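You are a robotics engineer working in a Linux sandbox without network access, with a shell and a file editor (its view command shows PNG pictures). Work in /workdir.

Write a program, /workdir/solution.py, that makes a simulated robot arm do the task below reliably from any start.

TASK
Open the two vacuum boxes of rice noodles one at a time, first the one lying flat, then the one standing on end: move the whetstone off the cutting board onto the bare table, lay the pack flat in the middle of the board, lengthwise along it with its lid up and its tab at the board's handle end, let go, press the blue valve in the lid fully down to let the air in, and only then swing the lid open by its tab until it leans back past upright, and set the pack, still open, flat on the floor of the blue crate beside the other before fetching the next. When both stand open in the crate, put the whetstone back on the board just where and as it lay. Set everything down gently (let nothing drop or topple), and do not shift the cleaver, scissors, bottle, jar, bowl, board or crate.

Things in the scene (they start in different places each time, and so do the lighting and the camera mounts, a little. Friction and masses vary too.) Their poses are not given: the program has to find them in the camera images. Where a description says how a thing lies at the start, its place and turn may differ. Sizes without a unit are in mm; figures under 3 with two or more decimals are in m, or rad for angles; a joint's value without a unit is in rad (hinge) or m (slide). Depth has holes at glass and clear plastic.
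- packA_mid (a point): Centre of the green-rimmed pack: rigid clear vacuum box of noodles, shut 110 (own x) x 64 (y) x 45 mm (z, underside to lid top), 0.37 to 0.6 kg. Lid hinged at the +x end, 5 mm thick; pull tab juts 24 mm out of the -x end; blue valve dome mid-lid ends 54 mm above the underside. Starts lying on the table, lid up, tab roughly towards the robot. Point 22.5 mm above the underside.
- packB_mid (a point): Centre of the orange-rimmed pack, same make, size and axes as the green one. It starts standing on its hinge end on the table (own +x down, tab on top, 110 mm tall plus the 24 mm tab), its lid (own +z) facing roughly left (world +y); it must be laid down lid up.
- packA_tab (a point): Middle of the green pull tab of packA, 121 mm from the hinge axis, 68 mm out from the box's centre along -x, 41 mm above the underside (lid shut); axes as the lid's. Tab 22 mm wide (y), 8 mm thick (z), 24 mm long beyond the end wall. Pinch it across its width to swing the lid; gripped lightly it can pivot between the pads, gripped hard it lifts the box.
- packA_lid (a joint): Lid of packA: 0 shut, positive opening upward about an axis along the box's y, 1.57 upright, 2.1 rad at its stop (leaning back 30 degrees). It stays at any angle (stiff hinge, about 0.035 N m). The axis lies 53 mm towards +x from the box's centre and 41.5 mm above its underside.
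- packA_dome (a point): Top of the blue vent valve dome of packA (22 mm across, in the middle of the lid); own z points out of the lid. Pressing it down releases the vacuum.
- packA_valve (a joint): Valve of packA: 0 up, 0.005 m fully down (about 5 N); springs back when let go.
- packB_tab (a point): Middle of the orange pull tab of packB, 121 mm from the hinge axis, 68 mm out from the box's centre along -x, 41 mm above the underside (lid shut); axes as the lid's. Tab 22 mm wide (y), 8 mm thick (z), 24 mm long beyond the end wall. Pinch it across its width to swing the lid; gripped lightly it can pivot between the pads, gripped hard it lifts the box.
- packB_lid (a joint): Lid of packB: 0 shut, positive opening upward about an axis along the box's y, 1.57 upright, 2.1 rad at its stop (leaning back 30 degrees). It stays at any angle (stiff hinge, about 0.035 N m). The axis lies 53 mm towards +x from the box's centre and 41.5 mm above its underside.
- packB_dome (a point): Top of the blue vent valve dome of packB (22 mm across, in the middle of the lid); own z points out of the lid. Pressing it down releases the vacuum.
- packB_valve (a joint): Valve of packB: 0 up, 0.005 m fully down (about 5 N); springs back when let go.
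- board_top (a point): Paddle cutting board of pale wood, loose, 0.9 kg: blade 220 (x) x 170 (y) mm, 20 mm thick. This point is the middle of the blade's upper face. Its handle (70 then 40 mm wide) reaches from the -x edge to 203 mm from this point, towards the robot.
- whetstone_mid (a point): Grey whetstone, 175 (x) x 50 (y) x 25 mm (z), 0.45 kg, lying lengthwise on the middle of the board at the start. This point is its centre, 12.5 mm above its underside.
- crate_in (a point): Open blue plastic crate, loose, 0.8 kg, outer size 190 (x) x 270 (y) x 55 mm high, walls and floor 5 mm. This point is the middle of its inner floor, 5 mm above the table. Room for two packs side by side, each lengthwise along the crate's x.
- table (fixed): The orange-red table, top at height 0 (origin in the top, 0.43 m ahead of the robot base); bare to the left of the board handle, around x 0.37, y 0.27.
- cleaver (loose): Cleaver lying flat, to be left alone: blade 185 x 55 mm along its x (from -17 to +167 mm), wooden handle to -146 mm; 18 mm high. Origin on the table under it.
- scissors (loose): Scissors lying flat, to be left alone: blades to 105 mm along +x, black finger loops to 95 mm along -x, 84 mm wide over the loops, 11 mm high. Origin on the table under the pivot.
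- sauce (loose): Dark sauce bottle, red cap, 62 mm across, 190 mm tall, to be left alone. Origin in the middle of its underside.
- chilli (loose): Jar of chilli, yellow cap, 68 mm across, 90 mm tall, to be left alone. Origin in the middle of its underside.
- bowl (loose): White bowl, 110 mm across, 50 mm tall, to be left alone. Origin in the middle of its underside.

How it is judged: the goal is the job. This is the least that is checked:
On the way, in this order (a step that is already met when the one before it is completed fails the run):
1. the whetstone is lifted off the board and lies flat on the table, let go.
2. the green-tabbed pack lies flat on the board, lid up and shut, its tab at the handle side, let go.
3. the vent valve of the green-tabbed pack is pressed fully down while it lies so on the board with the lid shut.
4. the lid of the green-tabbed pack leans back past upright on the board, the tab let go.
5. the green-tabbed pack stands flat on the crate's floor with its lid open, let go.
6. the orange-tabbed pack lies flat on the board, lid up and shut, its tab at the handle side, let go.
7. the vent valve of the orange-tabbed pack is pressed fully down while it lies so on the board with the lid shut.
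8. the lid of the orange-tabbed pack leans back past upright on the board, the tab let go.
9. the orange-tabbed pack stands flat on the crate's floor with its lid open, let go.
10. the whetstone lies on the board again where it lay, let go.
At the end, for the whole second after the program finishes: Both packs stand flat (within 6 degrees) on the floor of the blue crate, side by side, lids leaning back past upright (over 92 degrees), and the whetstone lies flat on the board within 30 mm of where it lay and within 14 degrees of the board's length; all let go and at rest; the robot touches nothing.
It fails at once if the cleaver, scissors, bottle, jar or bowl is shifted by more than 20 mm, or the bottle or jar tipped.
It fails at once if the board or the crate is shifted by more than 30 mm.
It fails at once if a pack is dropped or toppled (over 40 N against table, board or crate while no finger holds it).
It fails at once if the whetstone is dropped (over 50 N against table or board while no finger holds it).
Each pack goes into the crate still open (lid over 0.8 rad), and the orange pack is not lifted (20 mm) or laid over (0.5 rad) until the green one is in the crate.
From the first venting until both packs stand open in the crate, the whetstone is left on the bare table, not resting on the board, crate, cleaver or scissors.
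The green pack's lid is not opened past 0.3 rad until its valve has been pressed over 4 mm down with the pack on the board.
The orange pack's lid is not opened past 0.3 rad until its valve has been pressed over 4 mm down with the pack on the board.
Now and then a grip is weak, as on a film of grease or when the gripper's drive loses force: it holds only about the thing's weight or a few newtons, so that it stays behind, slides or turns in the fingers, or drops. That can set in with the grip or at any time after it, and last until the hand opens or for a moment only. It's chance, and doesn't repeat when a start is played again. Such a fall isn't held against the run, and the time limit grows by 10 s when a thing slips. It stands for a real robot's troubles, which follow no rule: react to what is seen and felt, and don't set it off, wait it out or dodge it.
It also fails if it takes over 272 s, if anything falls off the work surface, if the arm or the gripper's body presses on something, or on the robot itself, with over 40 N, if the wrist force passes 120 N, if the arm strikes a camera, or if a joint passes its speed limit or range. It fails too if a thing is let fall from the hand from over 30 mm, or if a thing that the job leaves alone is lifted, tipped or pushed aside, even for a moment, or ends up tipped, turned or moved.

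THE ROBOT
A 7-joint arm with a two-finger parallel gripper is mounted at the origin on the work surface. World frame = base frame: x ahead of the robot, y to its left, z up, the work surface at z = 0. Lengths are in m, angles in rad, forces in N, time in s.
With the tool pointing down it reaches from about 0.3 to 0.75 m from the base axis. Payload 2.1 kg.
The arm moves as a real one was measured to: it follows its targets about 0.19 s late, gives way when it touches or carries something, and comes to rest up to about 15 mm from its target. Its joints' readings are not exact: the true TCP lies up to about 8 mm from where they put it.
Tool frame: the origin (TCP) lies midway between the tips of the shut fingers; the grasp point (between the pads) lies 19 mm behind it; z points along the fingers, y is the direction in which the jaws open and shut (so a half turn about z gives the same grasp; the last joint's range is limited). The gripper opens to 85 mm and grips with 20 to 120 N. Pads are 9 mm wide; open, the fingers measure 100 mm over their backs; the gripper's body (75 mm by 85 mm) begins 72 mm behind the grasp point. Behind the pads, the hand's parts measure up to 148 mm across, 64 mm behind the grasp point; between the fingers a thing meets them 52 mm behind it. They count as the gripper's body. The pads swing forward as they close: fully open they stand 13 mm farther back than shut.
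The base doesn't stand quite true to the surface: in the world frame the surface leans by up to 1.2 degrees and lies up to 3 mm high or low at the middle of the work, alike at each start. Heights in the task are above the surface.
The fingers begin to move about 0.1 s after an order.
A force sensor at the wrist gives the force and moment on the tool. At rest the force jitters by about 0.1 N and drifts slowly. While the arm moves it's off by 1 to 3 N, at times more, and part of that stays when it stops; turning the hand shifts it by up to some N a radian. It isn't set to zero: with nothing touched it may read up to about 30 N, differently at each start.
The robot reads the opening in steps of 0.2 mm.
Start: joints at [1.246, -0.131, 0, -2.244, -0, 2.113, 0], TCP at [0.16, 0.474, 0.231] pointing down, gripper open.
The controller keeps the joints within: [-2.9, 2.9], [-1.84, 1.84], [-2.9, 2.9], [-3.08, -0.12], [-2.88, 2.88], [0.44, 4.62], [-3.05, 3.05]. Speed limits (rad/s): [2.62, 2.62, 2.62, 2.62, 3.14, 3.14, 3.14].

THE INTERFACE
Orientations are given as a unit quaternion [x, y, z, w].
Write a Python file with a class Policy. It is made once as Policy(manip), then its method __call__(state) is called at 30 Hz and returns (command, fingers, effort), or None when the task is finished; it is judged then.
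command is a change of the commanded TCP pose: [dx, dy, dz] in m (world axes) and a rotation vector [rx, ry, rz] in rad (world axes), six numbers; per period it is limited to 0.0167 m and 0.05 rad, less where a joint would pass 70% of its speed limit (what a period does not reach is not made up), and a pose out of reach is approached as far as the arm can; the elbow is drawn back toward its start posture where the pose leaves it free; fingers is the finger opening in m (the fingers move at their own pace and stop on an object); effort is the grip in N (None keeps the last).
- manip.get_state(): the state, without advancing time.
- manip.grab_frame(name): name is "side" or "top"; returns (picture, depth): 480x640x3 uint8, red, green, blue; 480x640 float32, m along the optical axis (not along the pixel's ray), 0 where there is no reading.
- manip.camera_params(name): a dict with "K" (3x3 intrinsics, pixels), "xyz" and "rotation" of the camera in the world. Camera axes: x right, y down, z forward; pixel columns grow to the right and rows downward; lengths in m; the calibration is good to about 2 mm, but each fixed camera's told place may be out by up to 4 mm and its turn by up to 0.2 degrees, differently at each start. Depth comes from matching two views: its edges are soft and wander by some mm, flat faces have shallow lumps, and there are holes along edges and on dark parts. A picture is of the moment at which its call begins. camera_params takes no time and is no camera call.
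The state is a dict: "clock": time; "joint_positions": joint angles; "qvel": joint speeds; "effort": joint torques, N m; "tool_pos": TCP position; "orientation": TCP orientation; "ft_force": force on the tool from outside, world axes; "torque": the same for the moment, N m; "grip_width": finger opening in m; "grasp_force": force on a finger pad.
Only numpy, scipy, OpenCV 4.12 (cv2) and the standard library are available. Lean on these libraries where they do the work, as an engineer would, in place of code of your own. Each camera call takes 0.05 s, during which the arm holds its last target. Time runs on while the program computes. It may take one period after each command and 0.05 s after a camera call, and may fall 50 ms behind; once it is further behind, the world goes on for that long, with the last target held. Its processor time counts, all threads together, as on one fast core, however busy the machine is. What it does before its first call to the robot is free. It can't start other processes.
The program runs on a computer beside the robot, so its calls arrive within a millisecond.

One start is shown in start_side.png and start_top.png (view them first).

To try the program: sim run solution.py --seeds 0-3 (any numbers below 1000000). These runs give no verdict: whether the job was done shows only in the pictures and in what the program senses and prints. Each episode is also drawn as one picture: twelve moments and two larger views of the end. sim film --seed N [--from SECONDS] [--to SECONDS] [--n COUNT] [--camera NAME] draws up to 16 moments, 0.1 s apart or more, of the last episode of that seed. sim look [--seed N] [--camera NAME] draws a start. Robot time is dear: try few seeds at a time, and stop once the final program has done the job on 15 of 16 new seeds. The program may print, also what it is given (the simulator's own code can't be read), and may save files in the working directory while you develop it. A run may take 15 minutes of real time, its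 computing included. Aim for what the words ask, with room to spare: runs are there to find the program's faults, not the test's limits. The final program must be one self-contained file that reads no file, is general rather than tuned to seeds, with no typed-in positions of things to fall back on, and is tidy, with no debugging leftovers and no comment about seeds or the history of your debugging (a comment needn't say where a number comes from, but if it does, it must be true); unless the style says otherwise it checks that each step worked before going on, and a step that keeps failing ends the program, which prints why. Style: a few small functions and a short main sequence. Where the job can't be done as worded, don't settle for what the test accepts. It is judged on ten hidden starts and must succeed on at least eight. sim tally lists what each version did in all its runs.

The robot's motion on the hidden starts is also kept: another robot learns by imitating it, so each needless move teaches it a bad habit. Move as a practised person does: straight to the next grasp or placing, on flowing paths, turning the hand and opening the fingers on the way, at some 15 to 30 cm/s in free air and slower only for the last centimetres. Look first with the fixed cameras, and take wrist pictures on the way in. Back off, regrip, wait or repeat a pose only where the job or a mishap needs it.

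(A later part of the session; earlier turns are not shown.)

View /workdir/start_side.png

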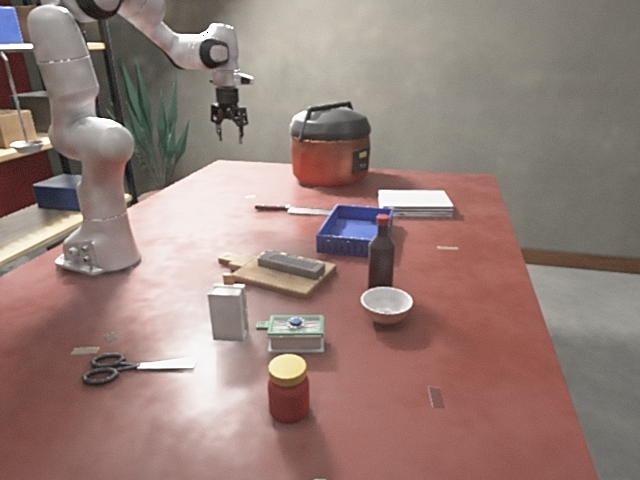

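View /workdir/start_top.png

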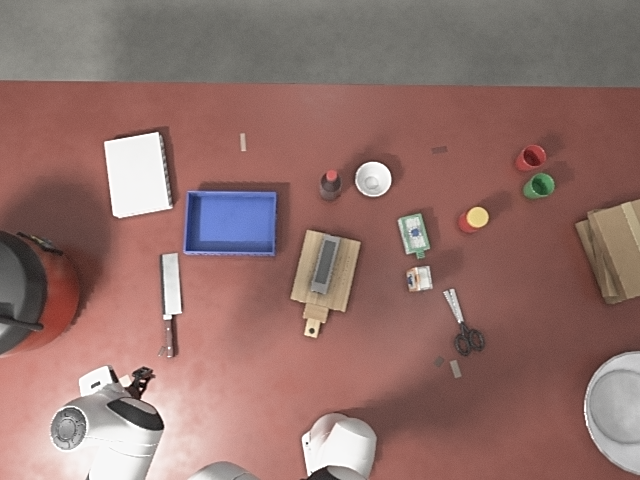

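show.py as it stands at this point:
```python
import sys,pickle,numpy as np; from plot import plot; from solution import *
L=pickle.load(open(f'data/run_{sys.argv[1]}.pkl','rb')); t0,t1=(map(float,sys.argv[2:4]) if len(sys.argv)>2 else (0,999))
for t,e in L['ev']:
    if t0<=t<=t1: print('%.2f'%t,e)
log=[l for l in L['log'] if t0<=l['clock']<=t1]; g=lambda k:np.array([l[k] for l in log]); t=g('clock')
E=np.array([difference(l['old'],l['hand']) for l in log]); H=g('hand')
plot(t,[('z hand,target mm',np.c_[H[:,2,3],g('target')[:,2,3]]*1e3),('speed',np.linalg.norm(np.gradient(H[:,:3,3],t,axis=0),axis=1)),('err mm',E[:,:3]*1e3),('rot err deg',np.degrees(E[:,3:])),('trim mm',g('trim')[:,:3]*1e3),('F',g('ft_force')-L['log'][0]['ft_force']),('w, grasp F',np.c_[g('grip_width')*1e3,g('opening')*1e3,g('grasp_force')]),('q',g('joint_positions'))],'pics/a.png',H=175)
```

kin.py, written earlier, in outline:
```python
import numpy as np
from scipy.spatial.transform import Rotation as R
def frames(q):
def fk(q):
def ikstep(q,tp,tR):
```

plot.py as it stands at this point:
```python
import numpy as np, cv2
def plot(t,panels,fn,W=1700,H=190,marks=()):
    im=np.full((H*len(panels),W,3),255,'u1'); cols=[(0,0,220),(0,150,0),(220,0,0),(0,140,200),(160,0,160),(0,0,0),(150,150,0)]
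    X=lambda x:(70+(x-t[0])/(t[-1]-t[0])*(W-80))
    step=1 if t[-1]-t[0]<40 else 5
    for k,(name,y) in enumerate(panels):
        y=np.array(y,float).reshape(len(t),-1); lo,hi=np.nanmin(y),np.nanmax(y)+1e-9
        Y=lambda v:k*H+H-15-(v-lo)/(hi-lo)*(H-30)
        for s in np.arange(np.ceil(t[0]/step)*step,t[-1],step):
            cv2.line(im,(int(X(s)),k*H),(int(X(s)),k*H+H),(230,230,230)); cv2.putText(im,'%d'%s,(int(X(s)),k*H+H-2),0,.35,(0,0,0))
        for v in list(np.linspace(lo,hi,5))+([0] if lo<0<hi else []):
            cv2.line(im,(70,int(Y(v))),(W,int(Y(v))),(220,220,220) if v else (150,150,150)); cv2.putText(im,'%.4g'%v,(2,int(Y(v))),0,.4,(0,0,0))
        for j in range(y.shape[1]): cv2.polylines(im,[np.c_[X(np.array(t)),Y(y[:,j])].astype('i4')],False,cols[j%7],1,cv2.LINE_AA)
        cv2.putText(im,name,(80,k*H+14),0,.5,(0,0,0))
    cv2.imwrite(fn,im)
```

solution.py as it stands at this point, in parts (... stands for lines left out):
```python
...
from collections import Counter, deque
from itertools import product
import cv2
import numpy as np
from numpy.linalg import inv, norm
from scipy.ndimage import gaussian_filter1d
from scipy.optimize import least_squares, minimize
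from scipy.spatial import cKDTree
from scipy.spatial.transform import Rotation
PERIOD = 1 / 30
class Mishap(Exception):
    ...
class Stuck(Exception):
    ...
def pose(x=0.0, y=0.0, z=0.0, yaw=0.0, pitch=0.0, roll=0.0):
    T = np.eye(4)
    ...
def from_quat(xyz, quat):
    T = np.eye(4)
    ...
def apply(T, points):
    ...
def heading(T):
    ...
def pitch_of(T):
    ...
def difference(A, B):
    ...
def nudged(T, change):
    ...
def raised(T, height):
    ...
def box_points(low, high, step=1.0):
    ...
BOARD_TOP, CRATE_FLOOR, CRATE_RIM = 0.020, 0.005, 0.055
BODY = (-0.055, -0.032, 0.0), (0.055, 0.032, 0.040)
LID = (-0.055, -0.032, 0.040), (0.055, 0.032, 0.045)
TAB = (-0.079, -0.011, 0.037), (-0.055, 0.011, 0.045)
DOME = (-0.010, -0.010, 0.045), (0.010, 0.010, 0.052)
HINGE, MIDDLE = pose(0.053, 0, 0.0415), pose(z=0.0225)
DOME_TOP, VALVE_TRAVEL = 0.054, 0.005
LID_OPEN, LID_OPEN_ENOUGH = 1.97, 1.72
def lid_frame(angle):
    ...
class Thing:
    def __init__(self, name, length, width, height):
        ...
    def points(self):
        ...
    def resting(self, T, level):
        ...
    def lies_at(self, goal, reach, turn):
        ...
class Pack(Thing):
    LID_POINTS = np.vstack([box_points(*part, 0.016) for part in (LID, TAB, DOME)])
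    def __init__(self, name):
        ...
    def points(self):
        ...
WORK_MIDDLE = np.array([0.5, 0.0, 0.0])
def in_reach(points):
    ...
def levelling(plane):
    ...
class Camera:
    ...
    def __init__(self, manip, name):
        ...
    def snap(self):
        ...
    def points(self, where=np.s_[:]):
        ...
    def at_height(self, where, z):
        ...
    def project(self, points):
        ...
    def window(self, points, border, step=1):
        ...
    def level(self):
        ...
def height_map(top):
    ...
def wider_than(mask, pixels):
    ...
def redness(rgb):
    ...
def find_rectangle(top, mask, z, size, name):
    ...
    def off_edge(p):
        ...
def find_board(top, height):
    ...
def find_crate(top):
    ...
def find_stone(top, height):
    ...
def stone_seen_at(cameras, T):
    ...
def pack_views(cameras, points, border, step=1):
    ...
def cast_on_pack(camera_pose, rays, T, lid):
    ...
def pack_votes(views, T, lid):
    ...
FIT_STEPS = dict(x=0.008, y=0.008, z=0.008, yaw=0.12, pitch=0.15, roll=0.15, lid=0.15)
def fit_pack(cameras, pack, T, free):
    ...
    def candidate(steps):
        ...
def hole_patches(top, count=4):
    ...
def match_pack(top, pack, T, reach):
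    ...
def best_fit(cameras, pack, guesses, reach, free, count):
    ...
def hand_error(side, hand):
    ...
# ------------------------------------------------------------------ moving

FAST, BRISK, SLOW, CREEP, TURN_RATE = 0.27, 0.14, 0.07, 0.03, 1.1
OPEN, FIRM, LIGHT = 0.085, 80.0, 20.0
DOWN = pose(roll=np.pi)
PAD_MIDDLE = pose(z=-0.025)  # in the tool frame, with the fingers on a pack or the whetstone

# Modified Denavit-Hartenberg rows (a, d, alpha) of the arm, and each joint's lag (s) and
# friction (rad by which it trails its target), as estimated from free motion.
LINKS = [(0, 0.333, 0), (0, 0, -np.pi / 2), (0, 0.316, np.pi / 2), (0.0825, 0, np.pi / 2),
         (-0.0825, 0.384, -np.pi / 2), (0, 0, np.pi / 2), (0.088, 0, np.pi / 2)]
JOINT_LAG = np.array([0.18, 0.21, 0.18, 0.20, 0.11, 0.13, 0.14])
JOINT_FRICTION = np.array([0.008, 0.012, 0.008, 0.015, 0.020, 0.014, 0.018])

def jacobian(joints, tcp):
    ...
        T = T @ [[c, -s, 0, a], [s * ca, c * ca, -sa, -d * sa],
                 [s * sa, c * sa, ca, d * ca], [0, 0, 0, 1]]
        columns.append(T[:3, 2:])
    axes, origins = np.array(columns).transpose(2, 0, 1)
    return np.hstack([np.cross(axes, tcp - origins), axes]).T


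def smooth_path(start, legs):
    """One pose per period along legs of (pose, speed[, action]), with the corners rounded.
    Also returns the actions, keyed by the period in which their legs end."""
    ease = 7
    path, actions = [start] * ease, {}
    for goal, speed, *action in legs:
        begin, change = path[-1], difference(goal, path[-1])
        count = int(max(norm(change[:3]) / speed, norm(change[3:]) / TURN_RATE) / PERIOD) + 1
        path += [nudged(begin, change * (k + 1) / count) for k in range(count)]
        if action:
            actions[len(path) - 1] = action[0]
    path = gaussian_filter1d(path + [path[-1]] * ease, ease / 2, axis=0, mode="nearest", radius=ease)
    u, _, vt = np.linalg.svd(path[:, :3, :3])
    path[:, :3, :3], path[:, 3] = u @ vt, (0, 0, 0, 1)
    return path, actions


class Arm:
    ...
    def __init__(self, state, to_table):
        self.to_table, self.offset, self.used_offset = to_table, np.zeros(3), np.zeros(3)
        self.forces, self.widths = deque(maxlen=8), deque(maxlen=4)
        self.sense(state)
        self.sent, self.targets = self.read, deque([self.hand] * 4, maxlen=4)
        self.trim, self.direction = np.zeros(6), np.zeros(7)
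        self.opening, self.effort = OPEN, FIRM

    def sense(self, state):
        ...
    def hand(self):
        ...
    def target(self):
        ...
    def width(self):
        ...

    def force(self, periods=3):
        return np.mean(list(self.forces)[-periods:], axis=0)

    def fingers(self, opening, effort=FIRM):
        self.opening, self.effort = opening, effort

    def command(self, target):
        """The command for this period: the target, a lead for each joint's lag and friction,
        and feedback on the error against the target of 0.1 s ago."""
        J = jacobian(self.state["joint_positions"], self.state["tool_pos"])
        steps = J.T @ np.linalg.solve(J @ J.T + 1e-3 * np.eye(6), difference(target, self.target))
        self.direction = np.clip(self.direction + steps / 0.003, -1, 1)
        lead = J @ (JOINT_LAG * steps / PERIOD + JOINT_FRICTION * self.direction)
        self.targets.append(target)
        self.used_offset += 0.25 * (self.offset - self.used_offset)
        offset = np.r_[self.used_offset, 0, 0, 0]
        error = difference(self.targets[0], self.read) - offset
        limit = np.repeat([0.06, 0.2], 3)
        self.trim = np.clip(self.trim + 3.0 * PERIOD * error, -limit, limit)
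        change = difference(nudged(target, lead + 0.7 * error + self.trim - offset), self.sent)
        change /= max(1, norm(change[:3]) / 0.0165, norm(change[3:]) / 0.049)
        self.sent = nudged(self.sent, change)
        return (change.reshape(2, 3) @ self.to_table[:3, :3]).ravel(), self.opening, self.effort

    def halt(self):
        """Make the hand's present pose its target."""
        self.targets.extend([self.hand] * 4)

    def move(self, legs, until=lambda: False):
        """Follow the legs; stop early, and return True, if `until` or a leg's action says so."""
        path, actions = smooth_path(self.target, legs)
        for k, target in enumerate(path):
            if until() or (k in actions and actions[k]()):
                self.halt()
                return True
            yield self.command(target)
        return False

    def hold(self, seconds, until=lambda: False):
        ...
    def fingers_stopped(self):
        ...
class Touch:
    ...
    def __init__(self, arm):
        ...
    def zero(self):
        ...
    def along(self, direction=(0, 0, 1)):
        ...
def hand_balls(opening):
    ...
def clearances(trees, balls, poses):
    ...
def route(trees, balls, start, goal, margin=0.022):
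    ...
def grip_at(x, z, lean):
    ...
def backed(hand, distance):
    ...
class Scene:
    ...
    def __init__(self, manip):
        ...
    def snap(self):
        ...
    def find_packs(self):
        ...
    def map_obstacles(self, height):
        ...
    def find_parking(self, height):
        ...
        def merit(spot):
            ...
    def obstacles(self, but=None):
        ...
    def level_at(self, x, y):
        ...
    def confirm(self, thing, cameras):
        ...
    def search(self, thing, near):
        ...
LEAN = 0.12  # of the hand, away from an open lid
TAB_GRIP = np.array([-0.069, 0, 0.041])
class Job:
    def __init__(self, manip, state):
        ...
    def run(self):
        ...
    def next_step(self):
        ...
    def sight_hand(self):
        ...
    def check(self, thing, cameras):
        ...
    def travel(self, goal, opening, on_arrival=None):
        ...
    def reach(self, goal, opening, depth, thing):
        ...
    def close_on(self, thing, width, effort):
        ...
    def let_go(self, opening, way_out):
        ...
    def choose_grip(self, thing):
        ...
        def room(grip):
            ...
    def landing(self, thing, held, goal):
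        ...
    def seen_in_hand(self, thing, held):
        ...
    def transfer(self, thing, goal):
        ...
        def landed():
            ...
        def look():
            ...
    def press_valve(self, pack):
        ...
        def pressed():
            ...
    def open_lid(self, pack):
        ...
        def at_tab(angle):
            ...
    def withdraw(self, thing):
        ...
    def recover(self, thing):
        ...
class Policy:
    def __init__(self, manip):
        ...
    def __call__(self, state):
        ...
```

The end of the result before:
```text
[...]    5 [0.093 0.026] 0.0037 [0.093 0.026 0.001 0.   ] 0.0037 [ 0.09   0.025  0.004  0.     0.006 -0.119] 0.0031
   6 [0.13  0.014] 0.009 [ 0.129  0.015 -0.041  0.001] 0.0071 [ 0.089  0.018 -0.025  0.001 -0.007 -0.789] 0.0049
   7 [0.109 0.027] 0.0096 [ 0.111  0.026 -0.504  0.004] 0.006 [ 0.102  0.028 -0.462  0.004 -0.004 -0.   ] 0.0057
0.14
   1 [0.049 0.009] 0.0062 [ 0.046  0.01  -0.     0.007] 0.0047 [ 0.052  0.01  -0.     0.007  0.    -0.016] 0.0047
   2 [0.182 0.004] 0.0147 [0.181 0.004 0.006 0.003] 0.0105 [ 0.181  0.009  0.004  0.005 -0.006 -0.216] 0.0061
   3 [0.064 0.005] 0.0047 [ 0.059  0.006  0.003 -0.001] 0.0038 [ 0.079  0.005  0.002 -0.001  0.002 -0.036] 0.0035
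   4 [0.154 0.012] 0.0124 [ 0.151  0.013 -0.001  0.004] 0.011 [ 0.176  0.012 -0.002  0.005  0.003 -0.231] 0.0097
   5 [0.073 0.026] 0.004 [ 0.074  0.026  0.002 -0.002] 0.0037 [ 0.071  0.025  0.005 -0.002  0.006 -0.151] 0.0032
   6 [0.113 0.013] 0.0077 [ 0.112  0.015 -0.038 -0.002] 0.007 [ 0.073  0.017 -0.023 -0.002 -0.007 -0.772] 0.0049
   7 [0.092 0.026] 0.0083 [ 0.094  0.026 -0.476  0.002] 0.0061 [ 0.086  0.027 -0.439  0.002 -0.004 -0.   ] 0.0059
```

```bash
cd /workdir; cat > t13.py <<'E'
exec(open('t12.py').read().split('for dl')[0])
K0=np.array([40,30,50,25,35,25,10.]); D0=np.array([4,6,5,5,3,2,1.])
k=m[:,None]&(abs(V)>.03)
for dl in(.06,.08,.1,.12):
    E=np.array([np.interp(t-dl,t,C[:,j]) for j in range(7)]).T-Q
    for kx in(0,.5,1):
        T=K0*E-D0*V+kx*(mv(Gt,750*E-37*V)+mv(Gr,15*E-2*V))-MA
        o=[]
        for j in range(7):
            X=np.c_[V[:,j],np.sign(V[:,j]),A[:,j],np.ones(len(t))][k[:,j]]; w=np.linalg.lstsq(X,T[k[:,j],j],rcond=None)[0]; o.append([*w,(T[k[:,j],j]-X@w).std()/(K0[j]+kx*(750*Gt[:,j,j].mean()+15))*1e3])
        print(dl,kx,*np.array(o).T.round(2))
E
python3 t13.py
```

```text
0.06 0 [ 1.02  0.89 -0.92  0.44  1.65  1.93  0.43] [0.22 0.33 0.52 0.27 0.88 0.49 0.32] [-1.36 -0.18 -1.14 -0.14  0.2   0.39  0.12] [-0.39 -0.11 -0.    0.18  0.23 -0.23 -0.07] [11.4  27.51 11.74 29.42  4.14 11.47  9.85]
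0.06 0.5 [12.83  2.2   6.23  4.42  1.75  0.57  0.52] [0.2  1.21 1.6  0.92 0.98 0.49 0.45] [0.92 0.64 0.29 0.57 0.24 0.1  0.1 ] [-0.03 -0.8  -1.65  0.44  0.19 -0.02  0.01] [4.41 8.39 6.61 4.94 3.48 5.21 4.76]
0.06 1 [24.64  3.51 13.38  8.41  1.84 -0.79  0.6 ] [0.19 2.08 2.67 1.57 1.08 0.48 0.58] [ 3.21  1.46  1.73  1.28  0.28 -0.19  0.09] [ 0.33 -1.49 -3.29  0.69  0.16  0.19  0.08] [ 5.45 10.52  8.43  6.36  4.74 11.09  4.8 ]
0.08 0 [ 0.36  0.62 -1.4   0.11  1.28  1.66  0.29] [0.23 0.29 0.47 0.27 0.86 0.46 0.31] [-1.42 -0.31 -1.24 -0.24  0.12  0.32  0.1 ] [-0.35 -0.12  0.02  0.16  0.22 -0.22 -0.06] [11.48 26.16 11.3  27.98  3.73 10.57  8.47]
0.08 0.5 [9.96 1.99 5.31 3.69 1.24 0.32 0.37] [0.3  1.11 1.24 0.83 0.97 0.49 0.4 ] [ 0.58  0.39 -0.03  0.35  0.15  0.07  0.08] [ 0.03 -0.79 -1.26  0.41  0.17 -0.04 -0.03] [3.27 6.72 5.41 3.75 2.83 4.21 3.21]
0.08 1 [19.55  3.37 12.01  7.27  1.2  -1.02  0.44] [0.37 1.92 2.02 1.39 1.08 0.52 0.49] [ 2.59  1.08  1.18  0.94  0.18 -0.18  0.07] [ 0.42 -1.45 -2.53  0.65  0.13  0.15  0.  ] [4.02 8.71 6.98 5.11 3.82 9.11 2.4 ]
0.1 0 [-0.3   0.32 -1.92 -0.24  0.85  1.34  0.14] [0.23 0.25 0.42 0.26 0.84 0.44 0.3 ] [-1.49 -0.44 -1.34 -0.34  0.04  0.25  0.08] [-0.31 -0.13  0.04  0.15  0.21 -0.22 -0.06] [11.68 25.13 10.96 26.94  3.59  9.87  7.63]
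0.1 0.5 [7.04 1.74 4.21 2.89 0.67 0.05 0.21] [0.39 1.01 0.91 0.74 0.96 0.5  0.35] [ 0.23  0.13 -0.36  0.13  0.06  0.04  0.06] [ 0.08 -0.77 -0.87  0.38  0.16 -0.05 -0.07] [2.86 5.31 4.49 3.23 2.64 3.45 2.57]
0.1 1 [14.38  3.16 10.34  6.02  0.48 -1.23  0.28] [0.54 1.76 1.4  1.22 1.07 0.55 0.4 ] [ 1.94  0.69  0.63  0.6   0.08 -0.17  0.05] [ 0.47 -1.4  -1.78  0.62  0.1   0.12 -0.08] [3.11 7.   5.76 4.24 3.29 7.22 0.81]
0.12 0 [-0.98 -0.02 -2.6  -0.65  0.27  0.96 -0.02] [0.23 0.21 0.38 0.25 0.83 0.42 0.29] [-1.56 -0.56 -1.44 -0.42 -0.05  0.19  0.06] [-0.28 -0.14  0.05  0.13  0.21 -0.22 -0.05] [11.91 24.45 10.74 26.16  3.56  9.56  7.42]
0.12 0.5 [ 3.99  1.44  2.52  1.97 -0.1  -0.23  0.05] [0.45 0.87 0.64 0.65 0.96 0.5  0.29] [-0.16 -0.11 -0.66 -0.07 -0.04  0.02  0.05] [ 0.08 -0.74 -0.51  0.36  0.14 -0.07 -0.1 ] [3.14 4.27 3.79 2.99 2.76 3.13 3.34]
0.12 1 [ 8.96  2.9   7.65  4.6  -0.46 -1.42  0.12] [0.67 1.54 0.9  1.04 1.09 0.59 0.3 ] [ 1.24  0.34  0.12  0.29 -0.04 -0.15  0.04] [ 0.44 -1.34 -1.07  0.59  0.07  0.08 -0.15] [2.91 5.37 4.65 3.28 3.17 5.44 2.77]
```

```bash
cd /workdir; cat > t14.py <<'E'
exec(open('t12.py').read().split('for dl')[0])
K0=np.array([40,30,50,25,35,25,10.]); D0=np.array([4,6,5,5,3,2,1.])
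k=m[:,None]&(abs(V)>.03); F=np.array([kin.frames(q) for q in Q])
def res(x,show=False):
    dl,kt,kr,dt,dr,L=x[:6]; dv,f,ar,b=x[6:].reshape(4,7)
    p=F[:,-1,:3,3]+F[:,-1,:3,2]*L; Jt=np.cross(F[:,:,:3,2],p[:,None]-F[:,:,:3,3]); Gt=Jt@Jt.transpose(0,2,1)
    E=np.array([np.interp(t-dl,t,C[:,j]) for j in range(7)]).T-Q
    T=K0*E-dv*V+mv(Gt,kt*E-dt*V)+mv(Gr,kr*E-dr*V)-MA-f*np.sign(V)-ar*A-b
    r=T/(K0+kt*np.einsum('nii->ni',Gt)+kr)*1e3
    if show: print([r[k[:,j],j].std().round(2) for j in range(7)])
    return r[k]
r=least_squares(res,np.r_[.1,400,15,37,2,.107,D0,np.ones(7)*.5,np.zeros(14)],x_scale='jac',loss='soft_l1',f_scale=2)
print(r.x[:6]); print(r.x[6:].reshape(4,7)); res(r.x,1); np.save('data/plant.npy',r.x)
E
python3 t14.py
```

```text
[  0.105 414.595  18.185  38.458   2.259   0.123]
[[ 4.984  7.208  5.12   5.664  3.64   2.488  1.25 ]
 [ 0.599  0.919  0.634  0.822  0.914  0.644  0.444]
 [ 0.133  0.177  0.018  0.128  0.054  0.018  0.033]
 [ 0.001 -0.835 -0.249  0.489  0.152 -0.033 -0.062]]
[np.float64(1.53), np.float64(1.26), np.float64(2.33), np.float64(1.52), np.float64(1.83), np.float64(1.22), np.float64(0.76)]
```

```bash
cd /workdir; sim film --seed 2 --from 17.8 --to 20.2 --n 4 --camera side; cat > t15.py <<'E'
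exec(open('t12.py').read().split('for dl')[0])
K0=np.array([40,30,50,25,35,25,10.]); D0=np.array([4,6,5,5,3,2,1.])
k=m[:,None]&(abs(V)>.03)
E=np.array([np.interp(t-.1,t,C[:,j]) for j in range(7)]).T-Q
def res(x,show=False):
    ms=x[0]; dv,f,ar,b=x[1:].reshape(4,7)
    T=K0*E-dv*V+mv(Gt,400*E-37*V-ms*A)+mv(Gr,15*E-2*V)-f*np.sign(V)-ar*A-b
    r=T/(K0+400*np.einsum('nii->ni',Gt)+15)*1e3
    if show: print([r[k[:,j],j].std().round(2) for j in range(7)])
    return r[k]
r=least_squares(res,np.r_[4,D0,np.ones(7)*.5,np.zeros(14)],x_scale='jac',loss='soft_l1',f_scale=2)
print(r.x[0]); print(r.x[1:].reshape(4,7)); res(r.x,1)
E
python3 t15.py; python3 show.py 0 15 21 >/dev/null
```

View /workdir/pics/a.png

```text
picture: /workdir/pics/part_1_2.png
4.000718874100626
[[ 5.152  7.287  6.055  5.945  3.571  2.584  1.292]
 [ 0.71   0.953  0.59   0.805  0.938  0.597  0.395]
 [ 0.568  0.889  0.391  0.196  0.117  0.112  0.047]
 [ 0.019 -0.785 -0.342  0.43   0.163 -0.069 -0.075]]
[np.float64(1.73), np.float64(1.45), np.float64(2.67), np.float64(1.95), np.float64(2.12), np.float64(1.85), np.float64(0.77)]
```

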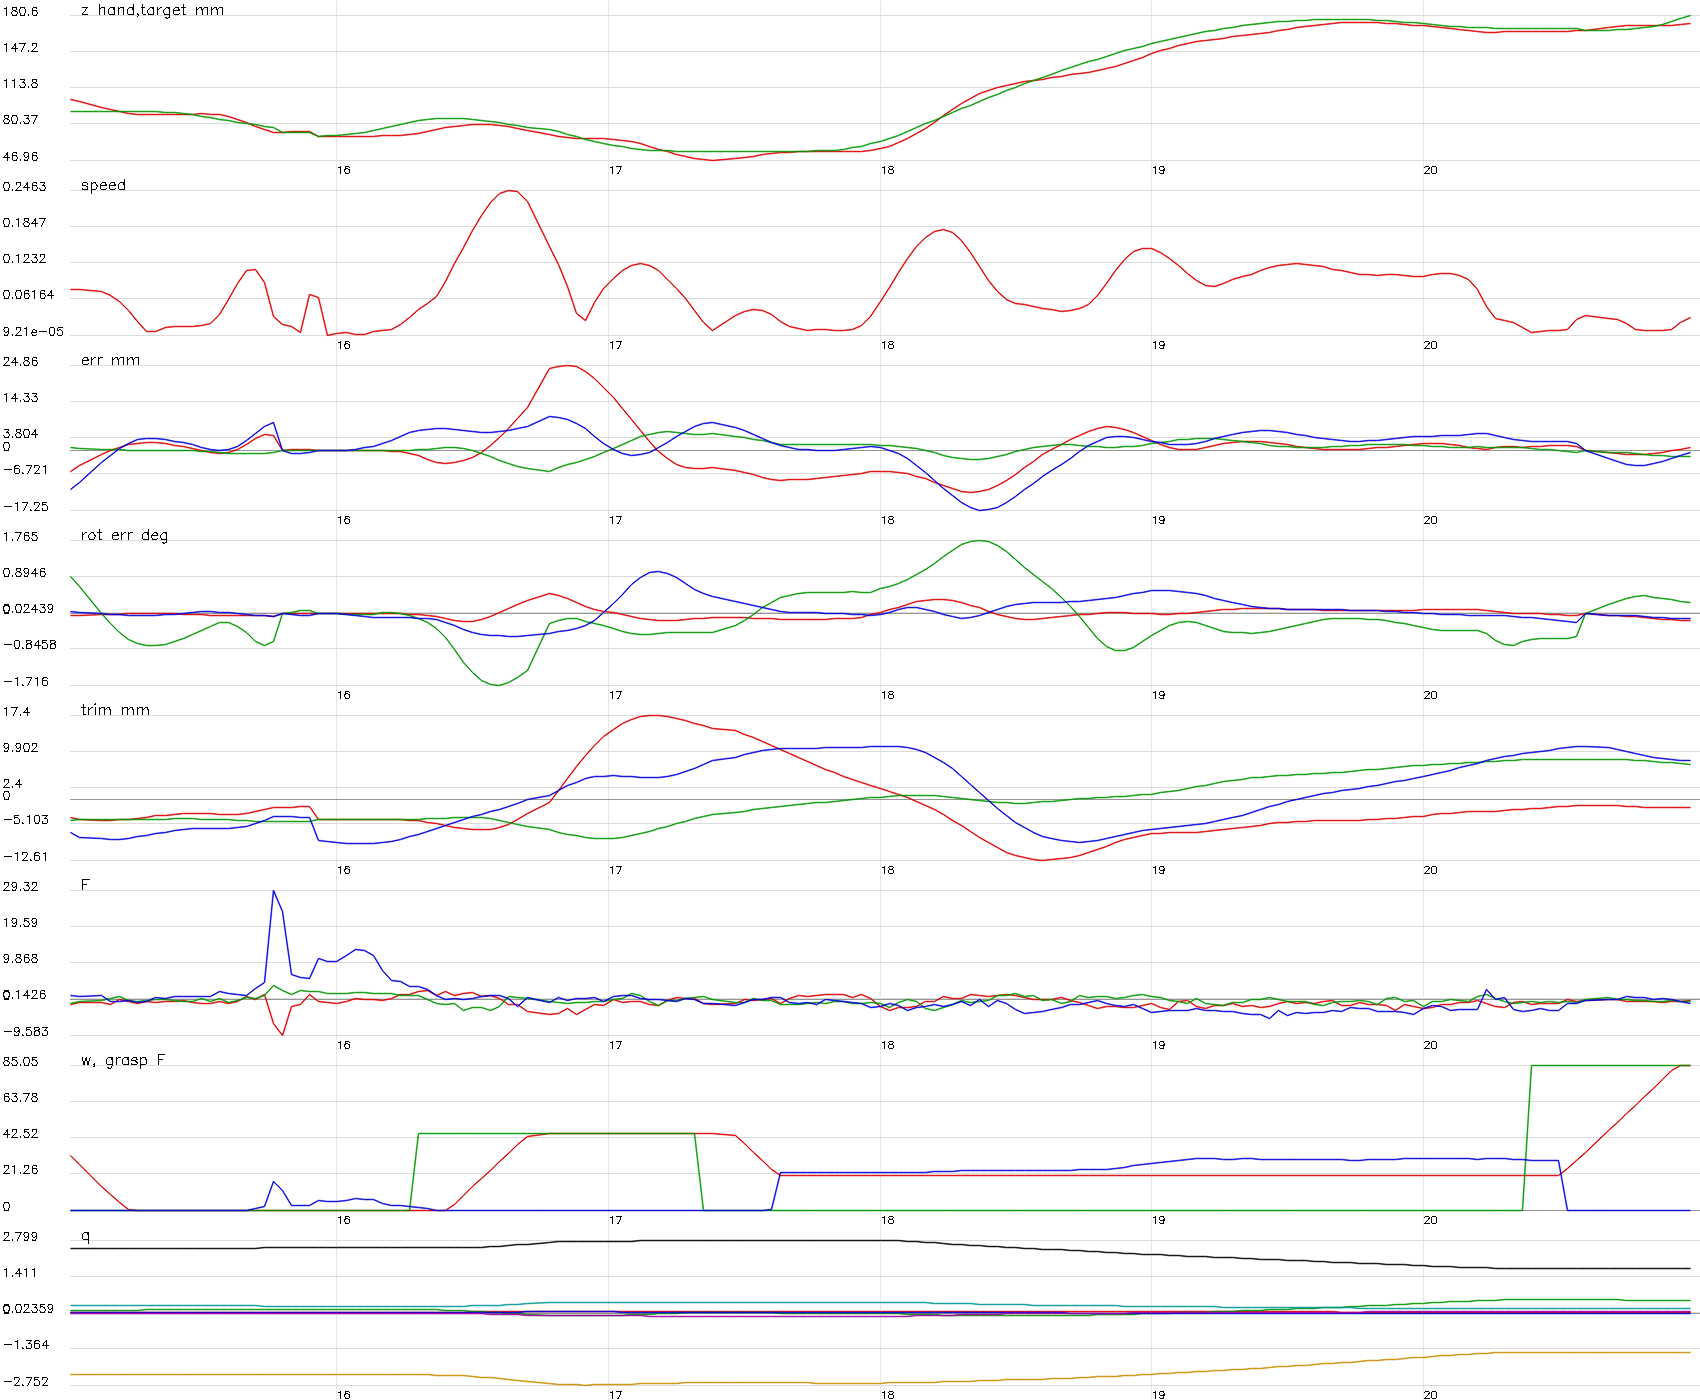

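```bash
cd /workdir; python3 - <<'E'
s=open('solution.py').read()
a=s.index('# Modified Denavit'); b=s.index('def smooth_path')
s=s[:a]+'''# The arm: modified Denavit-Hartenberg rows (a, d, alpha), and a model of how it follows its
# targets, fitted to free motion: springs and dampers at the joints and at the flange.
LINKS = [(0, 0.333, 0), (0, 0, -np.pi / 2), (0, 0.316, np.pi / 2), (0.0825, 0, np.pi / 2),
         (-0.0825, 0.384, -np.pi / 2), (0, 0, np.pi / 2), (0.088, 0, np.pi / 2)]
JOINT_STIFFNESS = np.array([40, 30, 50, 25, 35, 25, 10])
JOINT_DAMPING = np.array([5.0, 7.2, 5.8, 5.9, 3.6, 2.5, 1.25])
JOINT_INERTIA = np.array([0.55, 0.85, 0.4, 0.2, 0.1, 0.1, 0.045])
JOINT_FRICTION = np.array([0.6, 0.85, 0.55, 0.75, 0.85, 0.55, 0.38])
FLANGE_STIFFNESS, FLANGE_DAMPING, FLANGE_MASS = np.repeat([[400, 15], [37, 2], [4, 0]], 3, axis=1)
FLANGE = (0, 0, -0.191)  # in the tool frame
ELBOW_PULL = 0.022 * np.array([0, 1, 1, 1, 1, 1, 0])  # per period, towards the start posture
GAINS = [0.3, 2.0, 0.002]


def jacobians(joints, points):
    """The arm's Jacobian at each of these points on the hand."""
    T, columns = np.eye(4), []
    for (a, d, alpha), angle in zip(LINKS, joints):
        c, s, ca, sa = np.cos(angle), np.sin(angle), np.cos(alpha), np.sin(alpha)
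        T = T @ [[c, -s, 0, a], [s * ca, c * ca, -sa, -d * sa],
                 [s * sa, c * sa, ca, d * ca], [0, 0, 0, 1]]
        columns.append(T[:3, 2:])
    axes, origins = np.array(columns).transpose(2, 0, 1)
    return [np.hstack([np.cross(axes, point - origins), axes]).T for point in points]


'''+s[b:]
a=s.index('    def command(self'); b=s.index('    def move(self')
s=s[:a]+'''    def lead(self, target):
        """How far the command must lead the target to overcome damping, inertia, friction
        and the load."""
        joints = self.state["joint_positions"]
        tool = from_quat(self.state["tool_pos"], self.state["orientation"])
        J, F = jacobians(joints, apply(tool, [(0, 0, 0), FLANGE]))
        inverse = J.T @ inv(J @ J.T + 1e-4 * np.eye(6))
        twist = difference(target, self.target) / PERIOD
        drift = (np.eye(7) - inverse @ J) @ (ELBOW_PULL * (self.posture - joints)) / PERIOD
        speed = inverse @ twist + drift
        gain = inverse @ (twist - difference(self.target, self.targets[-2]) / PERIOD) / PERIOD
        self.direction = np.clip(self.direction + speed * PERIOD / GAINS[2], -1, 1)
        torque = (JOINT_DAMPING * speed + JOINT_INERTIA * gain + JOINT_FRICTION * self.direction
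                  + F.T @ (FLANGE_DAMPING * (F @ speed) + FLANGE_MASS * (F @ gain)) + J[2] * self.load)
        stiffness = np.diag(JOINT_STIFFNESS) + (F.T * FLANGE_STIFFNESS) @ F
        return J @ np.linalg.solve(stiffness, torque)

    def command(self, target):
        """This period's command: the target, its lead, and feedback on the error against
        the target of 0.1 s ago, which is the one the arm is acting on."""
        lead = self.lead(target)
        self.targets.append(target)
        self.used_offset += 0.2 * (self.offset - self.used_offset)
        offset = np.r_[self.used_offset, 0, 0, 0]
        error = difference(self.targets[0], self.read) - offset
        limit = np.repeat([0.06, 0.2], 3)
        self.trim = np.clip(self.trim + GAINS[1] * PERIOD * error, -limit, limit)
        change = difference(nudged(target, lead + GAINS[0] * error + self.trim - offset), self.sent)
        change /= max(1, norm(change[:3]) / 0.0165, norm(change[3:]) / 0.049)
        self.sent = nudged(self.sent, change)
        return (change.reshape(2, 3) @ self.to_table[:3, :3]).ravel(), self.opening, self.effort

    def halt(self):
        """Make the hand's present pose its target."""
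        self.targets.extend([self.hand] * 4)

'''+s[b:]
s=s.replace("self.trim, self.direction = np.zeros(6), np.zeros(7)","self.trim, self.direction, self.load = np.zeros(6), np.zeros(7), 0.0\n        self.posture = state[\"joint_positions\"]")
open('solution.py','w').write(s)
E
cat > plant.py <<'E'
import kin,pickle; import solution as S; from solution import *; from plot import plot
x=np.load('data/plant.npy'); K0=np.array([40,30,50,25,35,25,10.])
class Plant:
    def __init__(s,fs=1): s.q=kin.Q0.copy(); s.v=np.zeros(7); s.c=s.q.copy(); s.h=[s.c]*5; s.fs=fs; s.t=0; s.smax=0
    def state(s):
        p,M,_=kin.fk(s.q); return dict(clock=s.t,joint_positions=s.q.copy(),tool_pos=p,orientation=Rotation.from_matrix(M).as_quat(),ft_force=np.zeros(3),grip_width=.085)
    def step(s,d):
        p,M,_=kin.fk(s.c); s.c,k=kin.ikstep(s.c,p+d[:3],cv2.Rodrigues(np.array(d[3:]))[0]@M); s.smax=max(s.smax,k); s.h.append(s.c); s.t+=1/30
        dl,kt,kr,dt,dr,L=x[:6]; dv,f,ar,b=x[6:].reshape(4,7); F=kin.frames(s.q); p=F[-1,:3,3]+F[-1,:3,2]*L; Jt=np.cross(F[:,:3,2],p-F[:,:3,3]); Gt=Jt@Jt.T; Gr=F[:,:3,2]@F[:,:3,2].T
        K=np.diag(K0)+kt*Gt+kr*Gr; D=np.diag(dv)+dt*Gt+dr*Gr; M=kin.mass(s.q)+np.diag(ar); h=1/120; Ai=inv(M+h*D); fr=np.zeros(7); lim=f*s.fs*h
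        for k in range(4):
            c=s.h[-4]+(s.h[-3]-s.h[-4])*(k+.5)/4; v=Ai@(M@s.v+h*(K@(c-s.q)-b*min(1,s.t/3))+fr)
            for it in range(4):
                for j in range(7):
                    n=min(lim[j],max(-lim[j],fr[j]-v[j]/Ai[j,j])); v=v+Ai[:,j]*(n-fr[j]); fr[j]=n
            s.v=v; s.q=s.q+h*v
def track(P,fs=1):
    pl=Plant(fs); a=Arm(pl.state(),np.eye(4)); E=[]; H=[]
    for T in P:
        a.sense(pl.state()); c=a.command(T)[0]; E.append(difference(a.targets[0],a.hand)); H.append(a.hand[:3,3]); pl.step(c)
    return np.array(E),np.array(H)
if __name__=='__main__':
    np.set_printoptions(precision=2,suppress=True)
    log=pickle.load(open('data/run_0.pkl','rb'))['log']; P=[l['target'] for l in log if l['clock']<21]
    P=gaussian_filter1d(np.array(P),1.2,axis=0,mode='nearest'); u,_,vt=np.linalg.svd(P[:,:3,:3]); P[:,:3,:3]=u@vt
    pan=[]
    for G in([0,1.5,.002],[.3,2,.002],[.3,2,.0005],[.3,2,.005],[.5,2,.002],[.3,3,.002],[.6,1,.002]):
        S.GAINS[:]=G; o=[]
        for fs in(.7,1,1.4):
            E,H=track(P,fs); n=norm(E[:,:3],axis=1)*1e3; o.append(np.array([n.mean(),n.max()]))
            if fs==1: pan.append((str(G),E[:,:3]*1e3))
        print(G,*o)
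    plot(np.arange(len(P))/30,pan,'pics/a.png')
E
OMP_NUM_THREADS=1 python3 plant.py
```

View /workdir/pics/a.png

```text
[0, 1.5, 0.002] [2.75 7.07] [2.35 5.89] [2.71 6.39]
[0.3, 2, 0.002] [2.26 5.98] [1.96 5.25] [2.3  5.92]
[0.3, 2, 0.0005] [2.14 5.72] [1.65 5.25] [2.11 5.28]
[0.3, 2, 0.005] [2.59 7.91] [2.34 6.13] [2.59 6.72]
[0.5, 2, 0.002] [2.12 5.81] [1.85 5.25] [2.15 5.36]
[0.3, 3, 0.002] [2.33 6.58] [2.04 5.56] [2.42 6.04]
[0.6, 1, 0.002] [2.12 5.23] [1.79 5.25] [2.05 5.28]
```

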